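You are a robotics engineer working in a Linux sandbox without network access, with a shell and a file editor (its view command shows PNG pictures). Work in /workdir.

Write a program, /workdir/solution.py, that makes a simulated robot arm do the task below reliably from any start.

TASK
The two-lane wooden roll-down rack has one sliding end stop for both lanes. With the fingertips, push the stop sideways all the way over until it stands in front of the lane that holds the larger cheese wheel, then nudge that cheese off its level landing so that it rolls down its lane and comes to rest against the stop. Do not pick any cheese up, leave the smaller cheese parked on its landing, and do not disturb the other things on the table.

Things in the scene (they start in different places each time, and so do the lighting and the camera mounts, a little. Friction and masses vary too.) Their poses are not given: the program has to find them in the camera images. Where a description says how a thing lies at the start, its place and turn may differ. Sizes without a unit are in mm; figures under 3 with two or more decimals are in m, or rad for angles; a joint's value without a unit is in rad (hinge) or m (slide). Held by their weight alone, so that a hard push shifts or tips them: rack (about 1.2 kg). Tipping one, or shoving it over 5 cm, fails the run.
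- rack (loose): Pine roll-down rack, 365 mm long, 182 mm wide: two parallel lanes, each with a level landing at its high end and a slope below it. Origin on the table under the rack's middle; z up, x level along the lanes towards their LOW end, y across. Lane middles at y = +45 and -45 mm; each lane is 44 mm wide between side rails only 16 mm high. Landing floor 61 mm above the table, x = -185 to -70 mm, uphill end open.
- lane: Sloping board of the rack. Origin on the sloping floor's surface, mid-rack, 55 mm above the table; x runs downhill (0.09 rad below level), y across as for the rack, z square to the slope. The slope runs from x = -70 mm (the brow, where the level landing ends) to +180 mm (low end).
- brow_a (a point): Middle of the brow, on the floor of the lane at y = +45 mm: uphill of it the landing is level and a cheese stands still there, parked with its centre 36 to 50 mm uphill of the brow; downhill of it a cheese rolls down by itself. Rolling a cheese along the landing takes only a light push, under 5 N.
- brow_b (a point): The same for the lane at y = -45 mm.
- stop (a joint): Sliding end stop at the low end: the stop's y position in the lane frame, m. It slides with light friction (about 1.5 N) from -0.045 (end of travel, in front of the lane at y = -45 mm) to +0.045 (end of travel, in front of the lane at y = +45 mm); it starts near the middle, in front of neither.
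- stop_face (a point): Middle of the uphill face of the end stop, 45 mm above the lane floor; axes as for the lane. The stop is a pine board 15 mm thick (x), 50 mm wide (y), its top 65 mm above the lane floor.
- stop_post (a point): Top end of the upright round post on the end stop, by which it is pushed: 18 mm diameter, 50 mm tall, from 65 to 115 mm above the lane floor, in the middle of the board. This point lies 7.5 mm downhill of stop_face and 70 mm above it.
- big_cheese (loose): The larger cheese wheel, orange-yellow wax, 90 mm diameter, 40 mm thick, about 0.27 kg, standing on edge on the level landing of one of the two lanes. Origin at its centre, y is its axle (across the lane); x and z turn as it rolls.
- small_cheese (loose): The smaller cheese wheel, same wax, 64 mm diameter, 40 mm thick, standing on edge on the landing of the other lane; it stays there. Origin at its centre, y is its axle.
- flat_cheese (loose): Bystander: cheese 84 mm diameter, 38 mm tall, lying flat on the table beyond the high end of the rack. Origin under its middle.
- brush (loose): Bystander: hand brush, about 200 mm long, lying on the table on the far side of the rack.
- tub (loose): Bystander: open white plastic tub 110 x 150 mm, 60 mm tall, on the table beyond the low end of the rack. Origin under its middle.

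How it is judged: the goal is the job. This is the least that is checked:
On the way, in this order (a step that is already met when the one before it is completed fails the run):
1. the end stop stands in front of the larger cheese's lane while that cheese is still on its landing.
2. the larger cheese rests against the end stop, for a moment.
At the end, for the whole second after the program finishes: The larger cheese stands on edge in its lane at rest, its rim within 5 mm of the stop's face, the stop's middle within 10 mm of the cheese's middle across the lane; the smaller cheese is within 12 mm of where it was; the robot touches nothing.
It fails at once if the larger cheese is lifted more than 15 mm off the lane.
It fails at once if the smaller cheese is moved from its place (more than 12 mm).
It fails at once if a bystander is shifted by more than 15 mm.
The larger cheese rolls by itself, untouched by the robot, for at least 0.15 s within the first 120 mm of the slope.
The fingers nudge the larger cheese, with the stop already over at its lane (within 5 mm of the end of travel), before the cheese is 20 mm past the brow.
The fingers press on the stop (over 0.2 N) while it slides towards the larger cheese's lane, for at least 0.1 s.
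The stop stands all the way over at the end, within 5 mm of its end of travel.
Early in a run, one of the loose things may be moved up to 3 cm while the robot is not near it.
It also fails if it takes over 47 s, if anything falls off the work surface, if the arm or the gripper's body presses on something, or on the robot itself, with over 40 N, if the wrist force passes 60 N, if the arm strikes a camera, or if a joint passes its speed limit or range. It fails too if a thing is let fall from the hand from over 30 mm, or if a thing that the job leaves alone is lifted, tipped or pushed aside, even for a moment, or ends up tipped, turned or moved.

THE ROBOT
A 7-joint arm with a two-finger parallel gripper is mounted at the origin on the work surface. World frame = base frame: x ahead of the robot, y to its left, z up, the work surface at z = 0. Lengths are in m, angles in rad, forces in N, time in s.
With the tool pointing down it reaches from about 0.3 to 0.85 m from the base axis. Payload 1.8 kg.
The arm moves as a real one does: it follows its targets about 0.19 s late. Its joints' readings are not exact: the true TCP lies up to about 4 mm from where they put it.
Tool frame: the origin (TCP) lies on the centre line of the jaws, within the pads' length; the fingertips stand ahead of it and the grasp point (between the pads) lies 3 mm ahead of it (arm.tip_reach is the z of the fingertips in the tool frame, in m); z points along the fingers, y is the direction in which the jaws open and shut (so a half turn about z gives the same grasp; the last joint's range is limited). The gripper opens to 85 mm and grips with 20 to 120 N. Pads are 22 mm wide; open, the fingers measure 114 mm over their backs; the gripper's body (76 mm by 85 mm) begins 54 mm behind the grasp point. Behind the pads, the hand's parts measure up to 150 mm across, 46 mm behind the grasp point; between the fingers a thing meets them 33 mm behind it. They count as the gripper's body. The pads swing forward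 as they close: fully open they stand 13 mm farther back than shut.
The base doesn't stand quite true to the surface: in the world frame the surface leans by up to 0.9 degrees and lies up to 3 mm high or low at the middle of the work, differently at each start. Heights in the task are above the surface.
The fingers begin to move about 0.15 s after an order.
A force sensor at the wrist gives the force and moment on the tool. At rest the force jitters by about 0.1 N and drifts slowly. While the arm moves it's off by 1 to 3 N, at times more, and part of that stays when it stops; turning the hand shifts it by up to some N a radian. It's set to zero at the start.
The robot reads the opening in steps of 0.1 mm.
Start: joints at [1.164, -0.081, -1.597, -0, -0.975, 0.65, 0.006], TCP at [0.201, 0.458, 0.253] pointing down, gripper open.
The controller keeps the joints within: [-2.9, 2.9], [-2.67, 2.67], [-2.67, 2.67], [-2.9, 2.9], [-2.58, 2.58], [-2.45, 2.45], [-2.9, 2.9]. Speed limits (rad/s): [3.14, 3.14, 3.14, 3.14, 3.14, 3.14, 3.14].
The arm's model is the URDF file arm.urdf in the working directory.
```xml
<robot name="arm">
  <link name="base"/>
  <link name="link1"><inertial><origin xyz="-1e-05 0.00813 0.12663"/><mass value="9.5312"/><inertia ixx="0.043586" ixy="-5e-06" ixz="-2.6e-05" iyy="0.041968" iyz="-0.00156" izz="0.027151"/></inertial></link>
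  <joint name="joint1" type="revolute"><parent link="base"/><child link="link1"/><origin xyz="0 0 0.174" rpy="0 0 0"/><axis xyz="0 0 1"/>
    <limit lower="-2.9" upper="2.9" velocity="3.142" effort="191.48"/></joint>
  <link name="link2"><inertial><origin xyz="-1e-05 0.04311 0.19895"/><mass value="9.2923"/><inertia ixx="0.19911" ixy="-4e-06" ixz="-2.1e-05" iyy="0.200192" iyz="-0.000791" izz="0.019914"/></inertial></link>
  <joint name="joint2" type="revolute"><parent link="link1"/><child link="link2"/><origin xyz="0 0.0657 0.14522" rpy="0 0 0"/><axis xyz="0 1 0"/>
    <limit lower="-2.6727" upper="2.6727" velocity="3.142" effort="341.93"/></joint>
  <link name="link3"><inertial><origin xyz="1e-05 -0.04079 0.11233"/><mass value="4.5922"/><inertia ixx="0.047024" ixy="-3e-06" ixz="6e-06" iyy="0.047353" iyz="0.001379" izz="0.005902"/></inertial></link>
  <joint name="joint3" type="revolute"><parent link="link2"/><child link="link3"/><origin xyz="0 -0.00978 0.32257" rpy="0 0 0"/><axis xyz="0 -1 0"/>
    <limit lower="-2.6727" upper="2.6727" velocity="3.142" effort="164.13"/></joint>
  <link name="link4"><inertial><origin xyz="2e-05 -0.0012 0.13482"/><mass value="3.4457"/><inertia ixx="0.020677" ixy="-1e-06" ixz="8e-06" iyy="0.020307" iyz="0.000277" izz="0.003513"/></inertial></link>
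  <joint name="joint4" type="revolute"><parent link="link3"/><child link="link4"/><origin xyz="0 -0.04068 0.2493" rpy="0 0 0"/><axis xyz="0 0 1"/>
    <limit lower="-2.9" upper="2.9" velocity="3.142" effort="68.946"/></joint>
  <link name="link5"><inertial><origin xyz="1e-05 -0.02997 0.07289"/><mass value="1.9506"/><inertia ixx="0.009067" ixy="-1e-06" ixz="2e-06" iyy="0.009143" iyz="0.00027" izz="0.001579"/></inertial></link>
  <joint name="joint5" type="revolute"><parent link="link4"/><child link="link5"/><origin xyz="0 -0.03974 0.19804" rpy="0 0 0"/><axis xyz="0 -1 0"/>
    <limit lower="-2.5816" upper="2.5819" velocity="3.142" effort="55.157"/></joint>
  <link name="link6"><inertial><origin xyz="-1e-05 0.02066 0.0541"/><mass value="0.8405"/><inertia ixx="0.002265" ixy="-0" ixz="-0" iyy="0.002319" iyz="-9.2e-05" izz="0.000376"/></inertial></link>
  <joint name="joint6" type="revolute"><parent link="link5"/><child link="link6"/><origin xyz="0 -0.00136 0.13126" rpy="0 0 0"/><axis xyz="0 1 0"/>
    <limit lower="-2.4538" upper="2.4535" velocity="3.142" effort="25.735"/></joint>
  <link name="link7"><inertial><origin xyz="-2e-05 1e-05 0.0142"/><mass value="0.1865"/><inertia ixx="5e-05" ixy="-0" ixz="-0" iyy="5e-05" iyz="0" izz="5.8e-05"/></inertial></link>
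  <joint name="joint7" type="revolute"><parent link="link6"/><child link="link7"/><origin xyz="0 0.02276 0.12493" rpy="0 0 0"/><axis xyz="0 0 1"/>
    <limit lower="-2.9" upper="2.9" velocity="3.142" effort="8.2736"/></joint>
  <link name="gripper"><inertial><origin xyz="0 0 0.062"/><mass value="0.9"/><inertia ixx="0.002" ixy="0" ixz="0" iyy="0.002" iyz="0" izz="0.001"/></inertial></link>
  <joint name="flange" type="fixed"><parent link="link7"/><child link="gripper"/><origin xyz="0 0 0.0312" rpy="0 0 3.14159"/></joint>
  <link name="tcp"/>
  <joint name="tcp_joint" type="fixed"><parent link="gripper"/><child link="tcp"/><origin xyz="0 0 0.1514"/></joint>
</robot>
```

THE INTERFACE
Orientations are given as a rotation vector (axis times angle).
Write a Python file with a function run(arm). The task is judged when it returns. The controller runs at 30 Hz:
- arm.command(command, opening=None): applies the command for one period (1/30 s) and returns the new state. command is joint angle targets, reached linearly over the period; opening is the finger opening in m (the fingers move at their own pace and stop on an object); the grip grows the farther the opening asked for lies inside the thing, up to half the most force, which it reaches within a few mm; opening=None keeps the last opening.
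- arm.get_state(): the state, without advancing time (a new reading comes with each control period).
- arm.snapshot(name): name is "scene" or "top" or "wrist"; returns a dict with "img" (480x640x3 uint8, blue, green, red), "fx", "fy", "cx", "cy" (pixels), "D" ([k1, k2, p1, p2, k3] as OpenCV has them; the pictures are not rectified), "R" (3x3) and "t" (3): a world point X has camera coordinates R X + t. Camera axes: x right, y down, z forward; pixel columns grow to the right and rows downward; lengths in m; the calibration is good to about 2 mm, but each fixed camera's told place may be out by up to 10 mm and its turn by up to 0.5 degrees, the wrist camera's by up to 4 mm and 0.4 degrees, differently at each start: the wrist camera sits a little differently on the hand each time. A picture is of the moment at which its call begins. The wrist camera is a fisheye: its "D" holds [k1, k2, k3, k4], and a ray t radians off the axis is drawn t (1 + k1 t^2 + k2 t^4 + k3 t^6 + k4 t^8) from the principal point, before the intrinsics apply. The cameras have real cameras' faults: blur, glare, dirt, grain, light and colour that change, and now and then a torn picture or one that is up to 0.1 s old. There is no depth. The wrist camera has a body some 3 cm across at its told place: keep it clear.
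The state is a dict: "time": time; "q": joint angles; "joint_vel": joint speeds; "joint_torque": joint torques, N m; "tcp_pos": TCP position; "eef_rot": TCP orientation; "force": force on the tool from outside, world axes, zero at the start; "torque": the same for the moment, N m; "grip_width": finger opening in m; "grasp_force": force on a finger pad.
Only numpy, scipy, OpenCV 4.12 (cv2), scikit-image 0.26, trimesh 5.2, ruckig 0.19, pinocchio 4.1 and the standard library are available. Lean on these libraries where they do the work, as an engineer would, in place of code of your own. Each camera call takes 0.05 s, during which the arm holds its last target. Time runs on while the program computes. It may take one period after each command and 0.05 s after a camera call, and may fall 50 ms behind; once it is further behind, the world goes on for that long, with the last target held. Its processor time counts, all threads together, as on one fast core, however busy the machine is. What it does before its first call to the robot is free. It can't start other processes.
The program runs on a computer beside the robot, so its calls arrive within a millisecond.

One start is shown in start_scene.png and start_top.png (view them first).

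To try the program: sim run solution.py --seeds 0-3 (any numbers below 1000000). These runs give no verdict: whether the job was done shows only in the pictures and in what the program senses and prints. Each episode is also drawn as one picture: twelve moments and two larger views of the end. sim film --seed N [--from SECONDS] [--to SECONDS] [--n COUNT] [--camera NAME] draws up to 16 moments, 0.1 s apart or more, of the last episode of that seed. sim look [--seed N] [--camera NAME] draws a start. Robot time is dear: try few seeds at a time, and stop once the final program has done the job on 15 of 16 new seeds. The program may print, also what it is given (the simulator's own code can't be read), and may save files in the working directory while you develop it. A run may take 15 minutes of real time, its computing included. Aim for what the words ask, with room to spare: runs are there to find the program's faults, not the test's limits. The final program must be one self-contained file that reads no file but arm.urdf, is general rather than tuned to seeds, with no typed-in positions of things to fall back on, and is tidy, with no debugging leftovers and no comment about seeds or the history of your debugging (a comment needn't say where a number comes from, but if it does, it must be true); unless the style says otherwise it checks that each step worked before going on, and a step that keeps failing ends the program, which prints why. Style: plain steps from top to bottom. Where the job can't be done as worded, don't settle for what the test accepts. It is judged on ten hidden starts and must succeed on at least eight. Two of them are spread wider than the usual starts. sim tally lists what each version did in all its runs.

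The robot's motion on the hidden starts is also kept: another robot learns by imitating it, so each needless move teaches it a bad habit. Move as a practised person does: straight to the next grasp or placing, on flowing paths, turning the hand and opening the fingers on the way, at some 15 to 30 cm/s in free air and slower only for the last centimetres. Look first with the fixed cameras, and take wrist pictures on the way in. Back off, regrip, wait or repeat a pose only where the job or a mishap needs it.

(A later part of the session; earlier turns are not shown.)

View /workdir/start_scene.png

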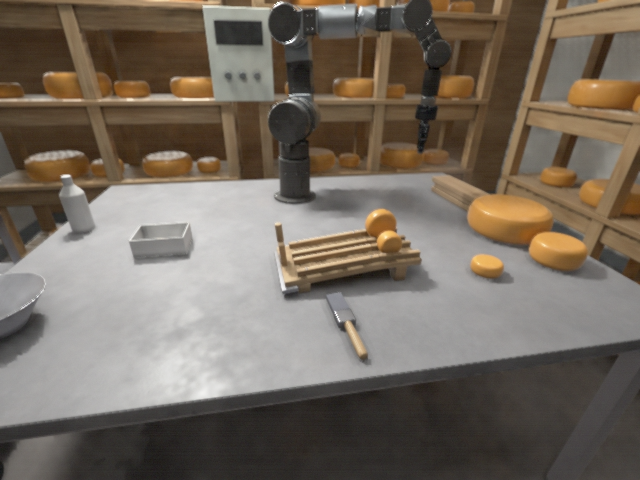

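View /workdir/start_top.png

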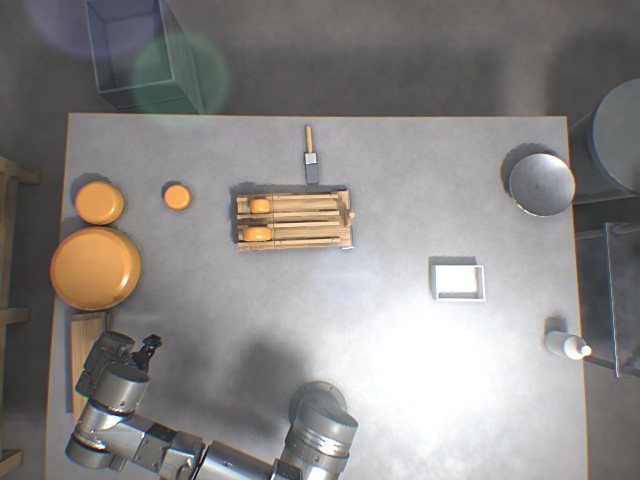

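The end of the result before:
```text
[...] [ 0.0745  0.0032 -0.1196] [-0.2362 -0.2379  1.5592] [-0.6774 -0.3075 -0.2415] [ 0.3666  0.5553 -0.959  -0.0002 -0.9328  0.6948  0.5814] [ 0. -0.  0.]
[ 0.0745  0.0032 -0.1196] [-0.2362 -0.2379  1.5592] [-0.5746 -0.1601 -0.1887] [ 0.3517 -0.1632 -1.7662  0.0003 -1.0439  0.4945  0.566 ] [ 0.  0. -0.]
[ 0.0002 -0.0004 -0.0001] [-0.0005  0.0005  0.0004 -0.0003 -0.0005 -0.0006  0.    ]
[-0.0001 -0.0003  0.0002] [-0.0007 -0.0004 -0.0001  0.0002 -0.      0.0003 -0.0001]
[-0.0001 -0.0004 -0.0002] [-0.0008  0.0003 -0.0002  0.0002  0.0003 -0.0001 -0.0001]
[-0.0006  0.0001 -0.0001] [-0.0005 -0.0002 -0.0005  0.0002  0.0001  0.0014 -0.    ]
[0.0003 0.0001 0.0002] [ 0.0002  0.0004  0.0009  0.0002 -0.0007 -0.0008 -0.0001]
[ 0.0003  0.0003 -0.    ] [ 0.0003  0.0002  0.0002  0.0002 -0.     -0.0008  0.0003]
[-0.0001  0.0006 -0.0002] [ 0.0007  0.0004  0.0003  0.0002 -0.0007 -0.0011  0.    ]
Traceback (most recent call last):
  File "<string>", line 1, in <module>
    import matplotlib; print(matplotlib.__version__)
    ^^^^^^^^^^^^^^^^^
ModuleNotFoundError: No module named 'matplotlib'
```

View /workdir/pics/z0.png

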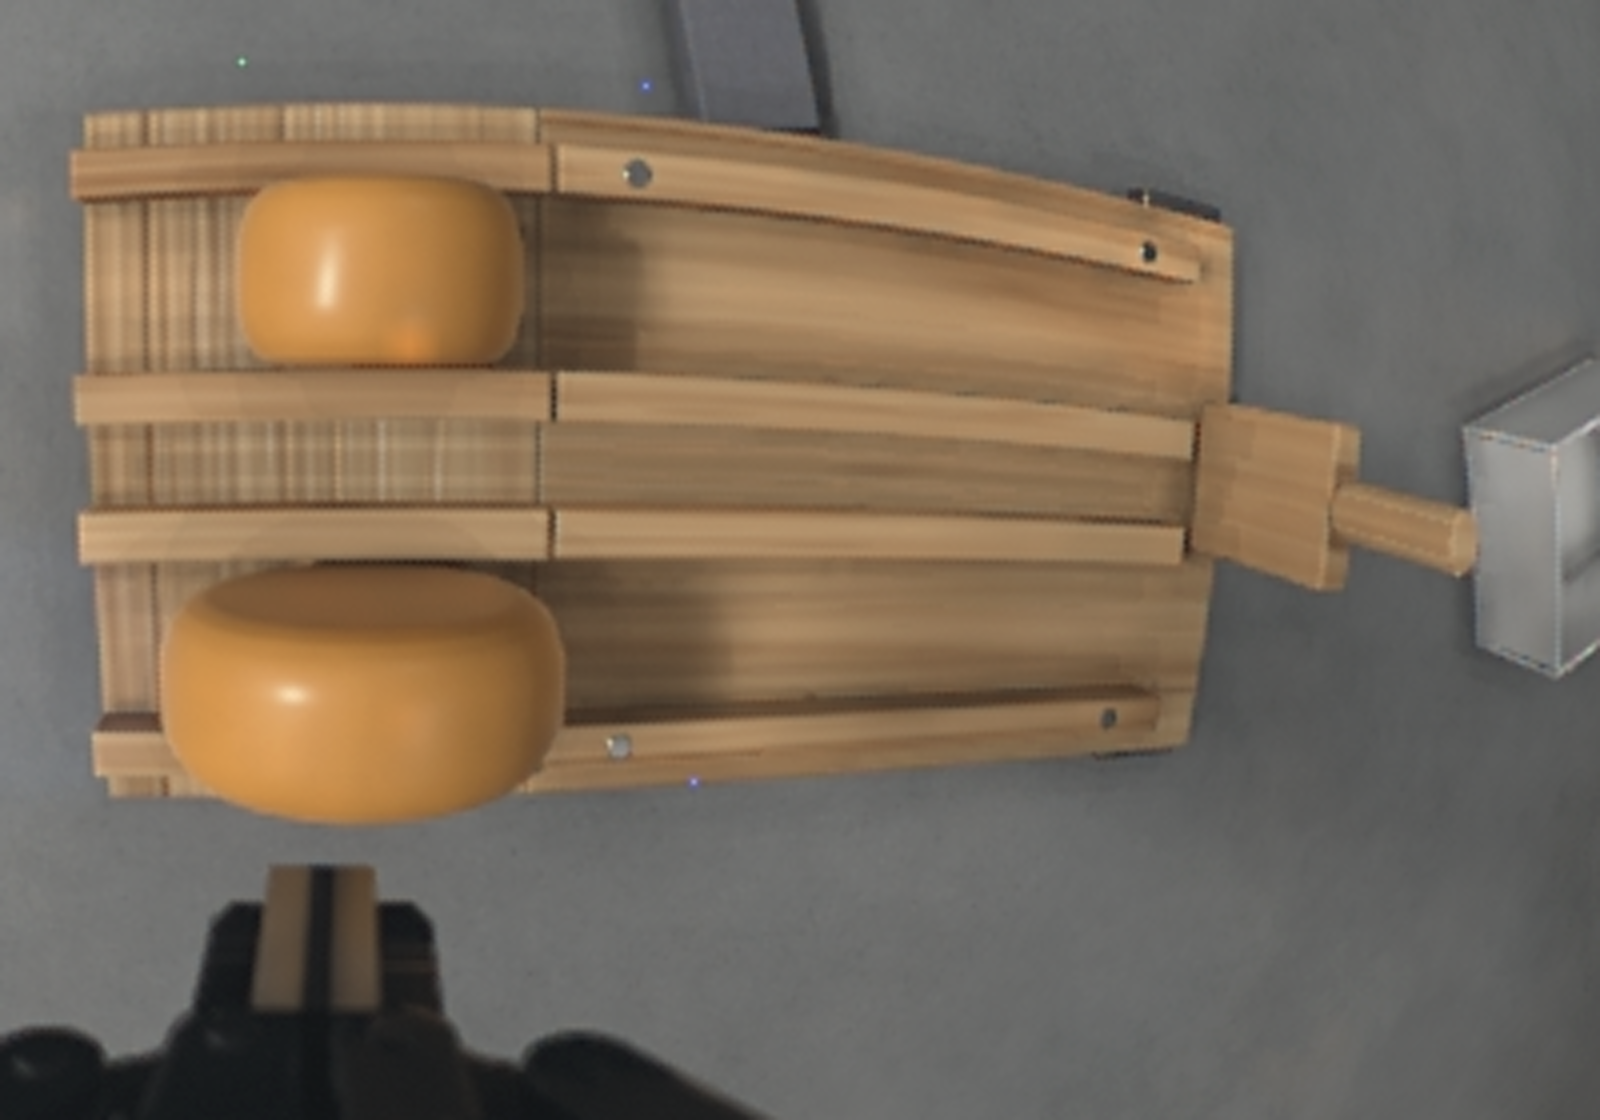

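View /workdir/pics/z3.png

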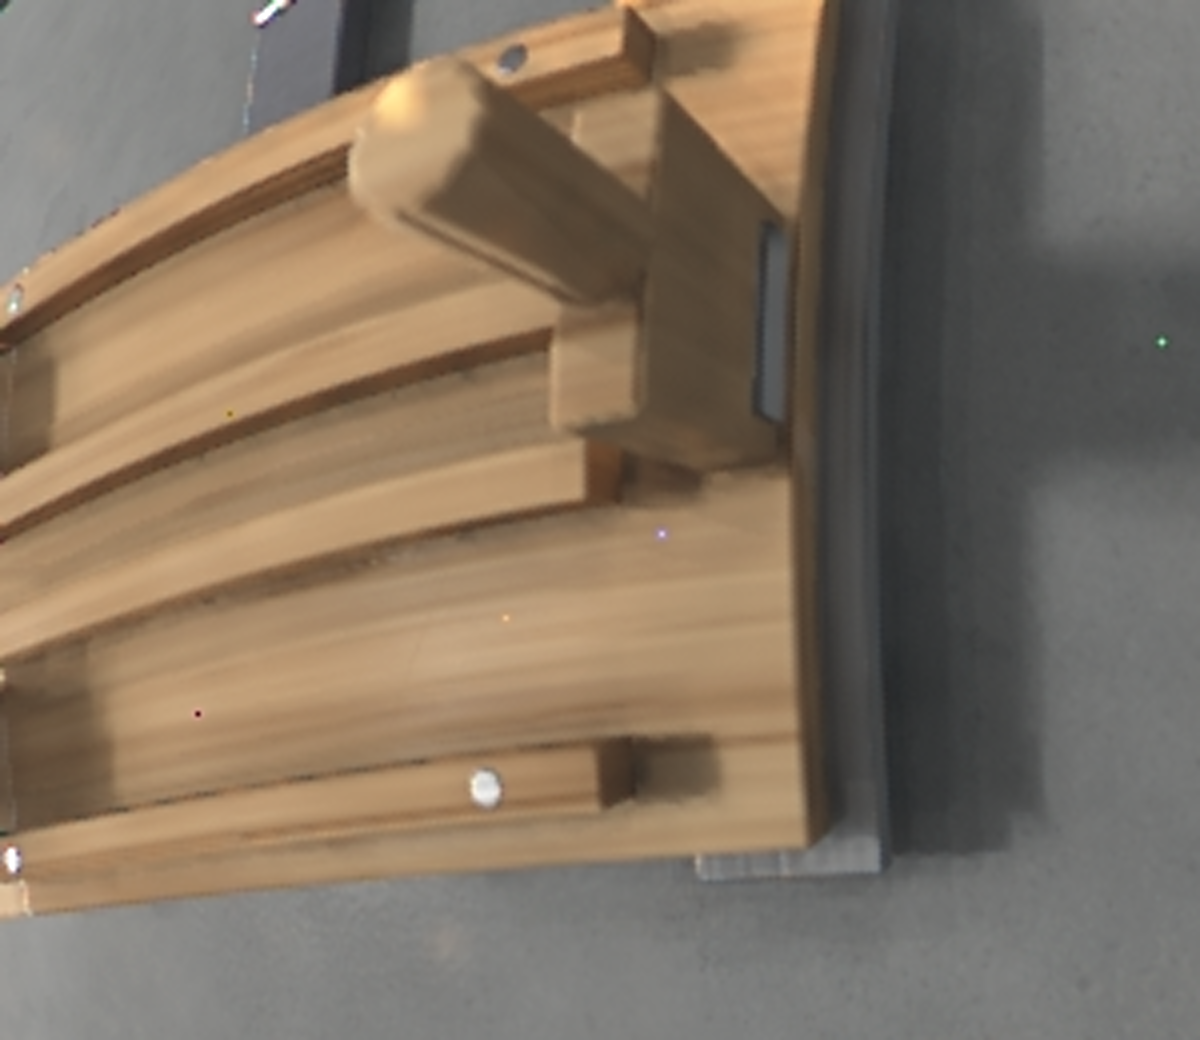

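```bash
cd /workdir; cat > dev/meas.py <<'E'
import pickle,glob,cv2,numpy as np
from scipy.spatial.transform import Rotation as Rot
from scipy.optimize import least_squares
np.set_printoptions(precision=4,suppress=True,linewidth=200)
d=pickle.load(open(sorted(glob.glob('/workdir/data/exp_*'))[0],'rb'))
def proj(s,P,fish):
    X=P@s['R'].T+s['t']; xy=X[:,:2]/X[:,2:]; r=np.linalg.norm(xy,axis=1)[:,None]; D=s['D']
    if fish: t=np.arctan(r); k=t*(1+D[0]*t**2+D[1]*t**4+D[2]*t**6+D[3]*t**8)/r
    else: k=1+D[0]*r**2+D[1]*r**4
    return xy*k*[s['fx'],s['fy']]+[s['cx'],s['cy']]
def lane(P): return Rot.from_euler('y',0.09).apply(P)+[0,0,0.055]
# clicked corners
z0=lambda u,v:((u+.5)/4-.5+230,(v+.5)/4-.5+70)
z3=lambda u,v:((u+.5)/4-.5,(v+.5)/4-.5)
obs=[(0,[-.185,.091,.061],z0(84,114)),(0,[-.185,-.091,.061],z0(108,796)),(0,lane([.18,.091,0]),z0(1232,228)),(0,lane([.18,-.091,0]),z0(1188,742)),
(0,[-.07,.091,.061],z0(539,108)),(0,[-.07,-.091,.061],z0(526,792)),(3,lane([.18,-.091,0]),z3(807,846)),
(2,lane([.18,.091,0]),(321.5,102)),(2,lane([.18,-.091,0]),(322,276)),(6,[-.185,.091,.061],(372,156)),(6,[-.185,-.091,.061],(366,329)),(7,[-.185,-.091,.061],(221,136)),(7,lane([.18,-.091,0]),(547,157))]
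W=[s[1] for s in d['snaps']]
def T(p,P): return Rot.from_rotvec([p[3],p[4],0]).apply(Rot.from_euler('z',p[5]).apply(P))+p[:3]
def cam(p,k):
    s=dict(W[k]); Rc=Rot.from_rotvec(p[9:12]).as_matrix(); s['R']=Rc@s['R']; s['t']=Rc@s['t']+p[6:9]; return s
f=lambda p:np.r_[np.concatenate([proj(cam(p,k),T(p,np.array([P],float)),1)[0]-u for k,P,u in obs]),p[6:9]/.003,p[9:]/.005]
r=least_squares(f,np.r_[.6,0,0,0,0,-1.78,np.zeros(6)]); print(r.x,r.fun.round(1)); p=r.x
def box(x0,x1,y0,y1,z0,z1): return np.array([[x,y,z] for x in(x0,x1) for y in (y0,y1) for z in (z0,z1)])
B=[box(-.185,-.07,-.091,.091,.049,.061),lane(box(-.07,.18,-.091,.091,-.012,0))]
for y in(-.079,-.023,.011,.067): B+=[box(-.185,-.07,y,y+.012,.061,.077),lane(box(-.07,.155,y,y+.012,0,.016))]
SY=-0.002
B+=[lane(box(.16,.175,SY-.025,SY+.025,0,.065)),lane(box(.1585,.1765,SY-.009,SY+.009,.065,.115))]
def draw(s,fish,x0,y0,w,h,k):
    im=cv2.resize(s['img'][y0:y0+h,x0:x0+w],None,fx=k,fy=k,interpolation=cv2.INTER_CUBIC)
    for b in B:
        for i in range(8):
            for j in (1,2,4):
                if not i&j:
                    u=(proj(s,T(p,np.linspace(b[i],b[i|j],20)),fish)-[x0,y0]+.5)*k-.5
                    cv2.polylines(im,[np.int32(u*16)],0,(255,0,0),1,cv2.LINE_AA,4)
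    return im
cv2.imwrite('pics/o0.png',draw(cam(p,5),1,120,160,420,200,4))
cv2.imwrite('pics/o1.png',np.hstack([draw(cam(p,3),1,0,0,260,260,3),draw(cam(p,4),1,180,0,260,260,3)]))
cv2.imwrite('pics/o2.png',draw(d['scene'],0,240,190,190,110,8))
E
python3 dev/meas.py
```

View /workdir/pics/o0.png

View /workdir/pics/o1.png

View /workdir/pics/o2.png

```text
[ 0.5874  0.0181 -0.0042  0.01    0.0184 -1.7742 -0.     -0.     -0.     -0.0054 -0.0001  0.0057] [-0.6 -0.2 -0.6 -0.8 -0.4 -0.5 -0.2  0.6 -1.1 -0.5 -0.4 -0.4  2.5  0.7  1.4 -0.7  1.3  0.3 -0.  -0.7 -1.6  0.7 -1.4  1.1  1.1 -0.4 -0.  -0.  -0.  -1.1 -0.   1.1]
```

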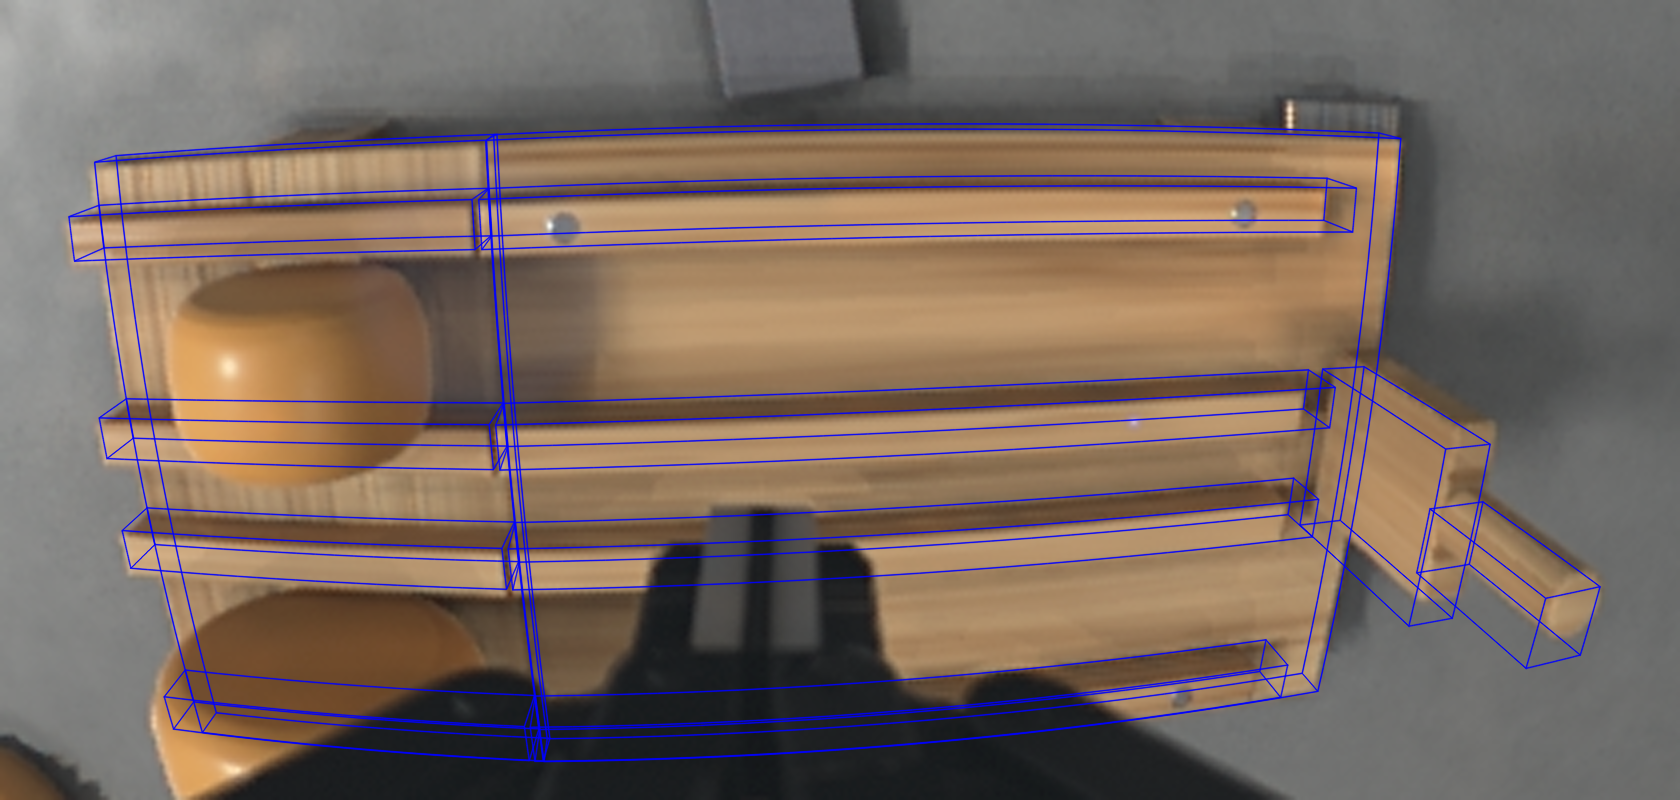

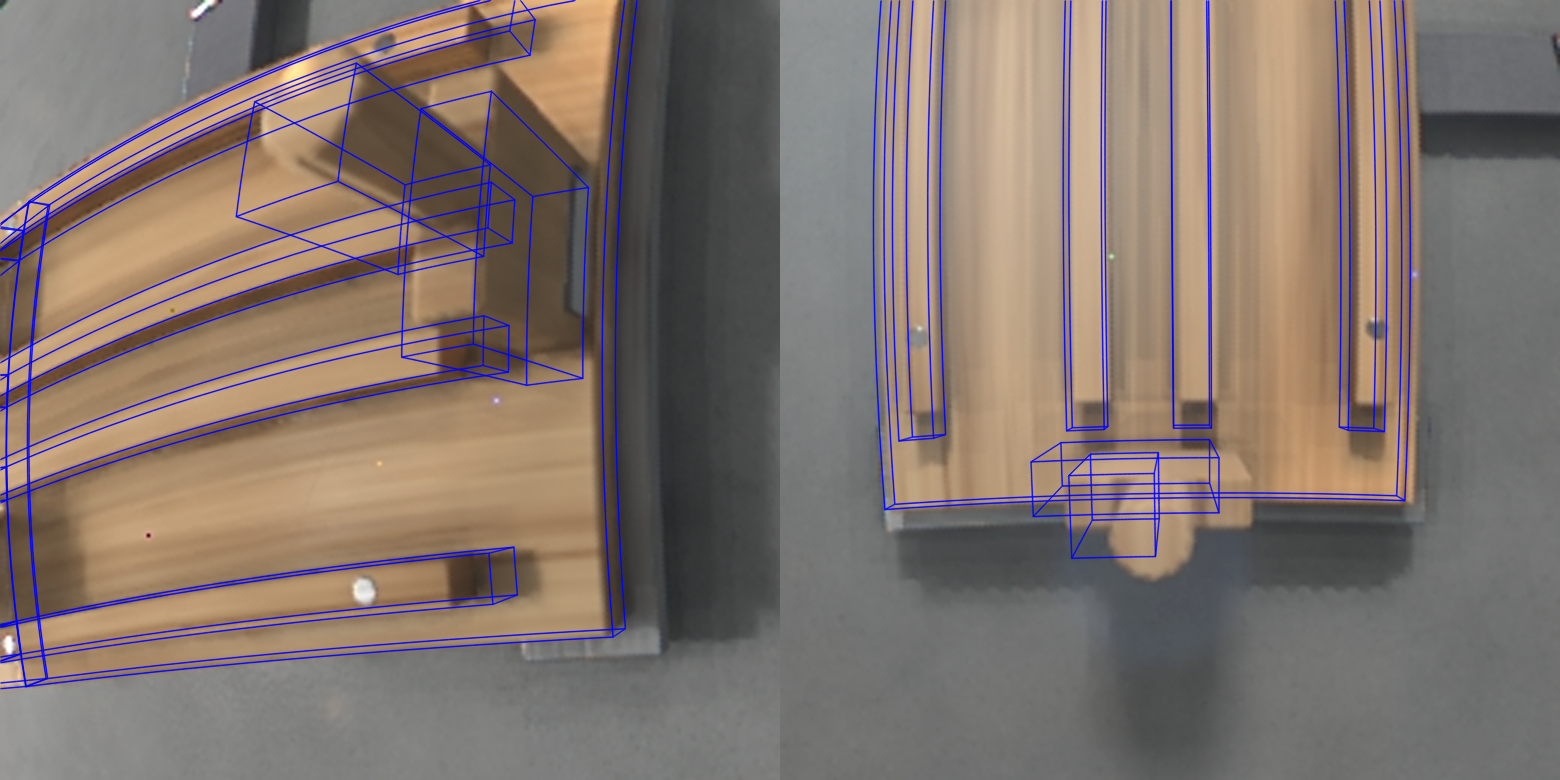

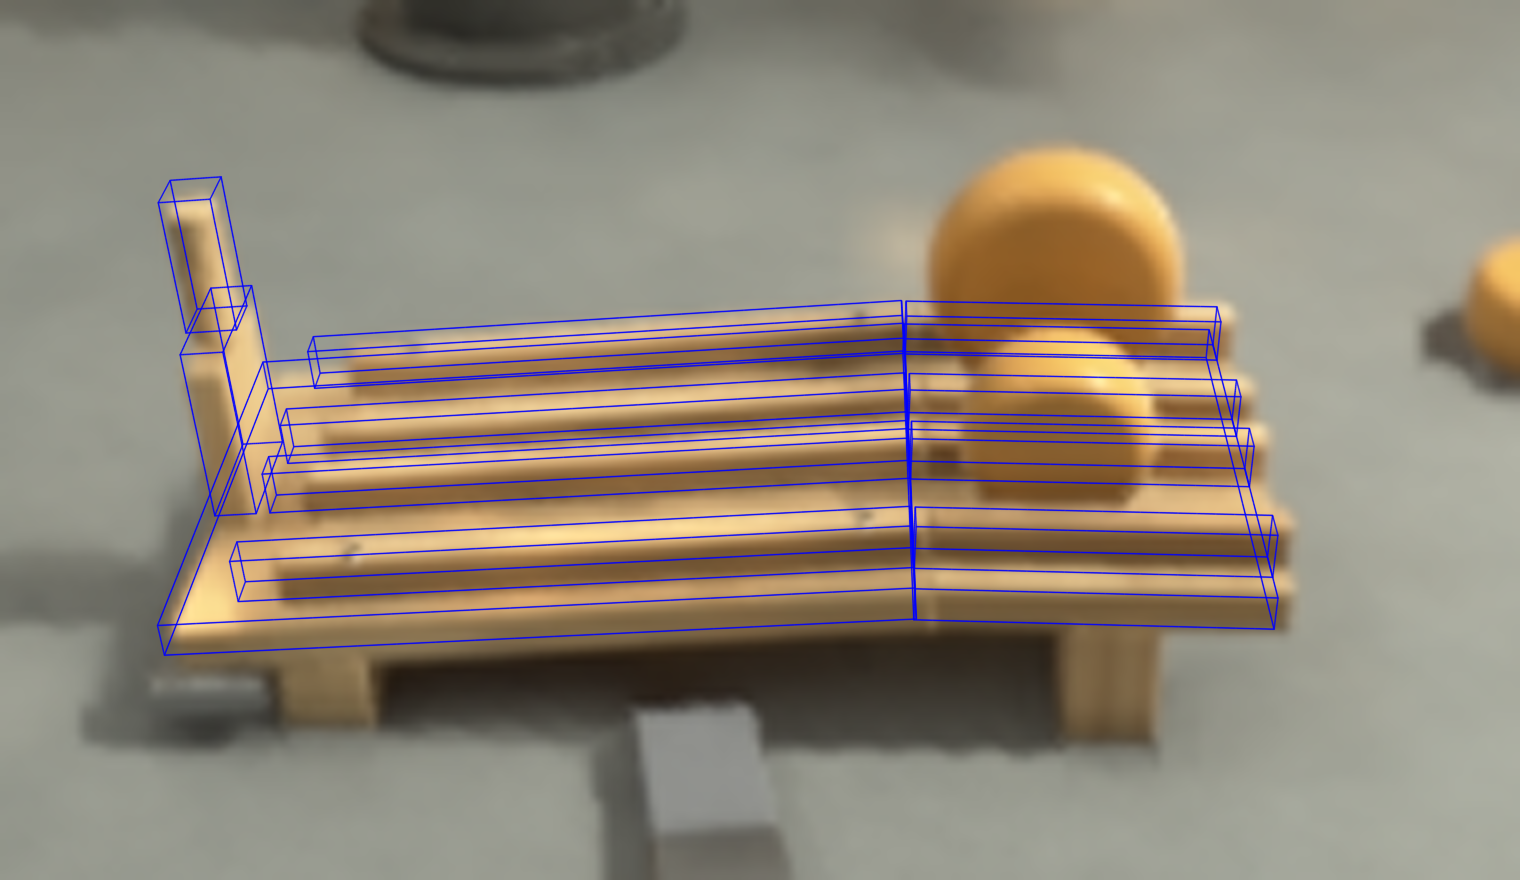

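```bash
cd /workdir; cat > dev/sheet2.py <<'E'
import pickle,glob,cv2,numpy as np
F=sorted(glob.glob('/workdir/data/cap_*.pkl'))
D=[pickle.load(open(f,'rb')) for f in F]
def ch(im):
    f=cv2.GaussianBlur(im.astype(np.float32),(0,0),1.0); b,g,r=cv2.split(f)
    c=(r-b)/(r+b+20); return np.uint8(np.clip((c-np.median(c))*400+50,0,255))
cv2.imwrite('/workdir/pics/tops.png',np.vstack([np.hstack([ch(d['top'][0]['img'][90:350,120:520]) for d in D[i:i+4]]) for i in range(0,16,4)]))
cv2.imwrite('/workdir/pics/scenes.png',np.vstack([np.hstack([ch(d['scene'][0]['img'][150:390,120:520]) for d in D[i:i+4]]) for i in range(0,16,4)]))
cv2.imwrite('/workdir/pics/wr.png',np.vstack([np.hstack([cv2.resize(d['wrist'][0]['img'],(400,300),interpolation=cv2.INTER_AREA) for d in D[i:i+4]]) for i in range(0,16,4)]))
d=pickle.load(open(sorted(glob.glob('/workdir/data/exp_*'))[-1],'rb'))
S=[ch(s[1]['img']) for s in d['snaps']]
cv2.imwrite(f'/workdir/pics/w0.png',np.vstack([np.hstack(S[0:2]),np.hstack([S[2],S[5]])]))
E
python3 dev/sheet2.py
```

View /workdir/pics/tops.png

View /workdir/pics/scenes.png

View /workdir/pics/w0.png

View /workdir/pics/wr.png

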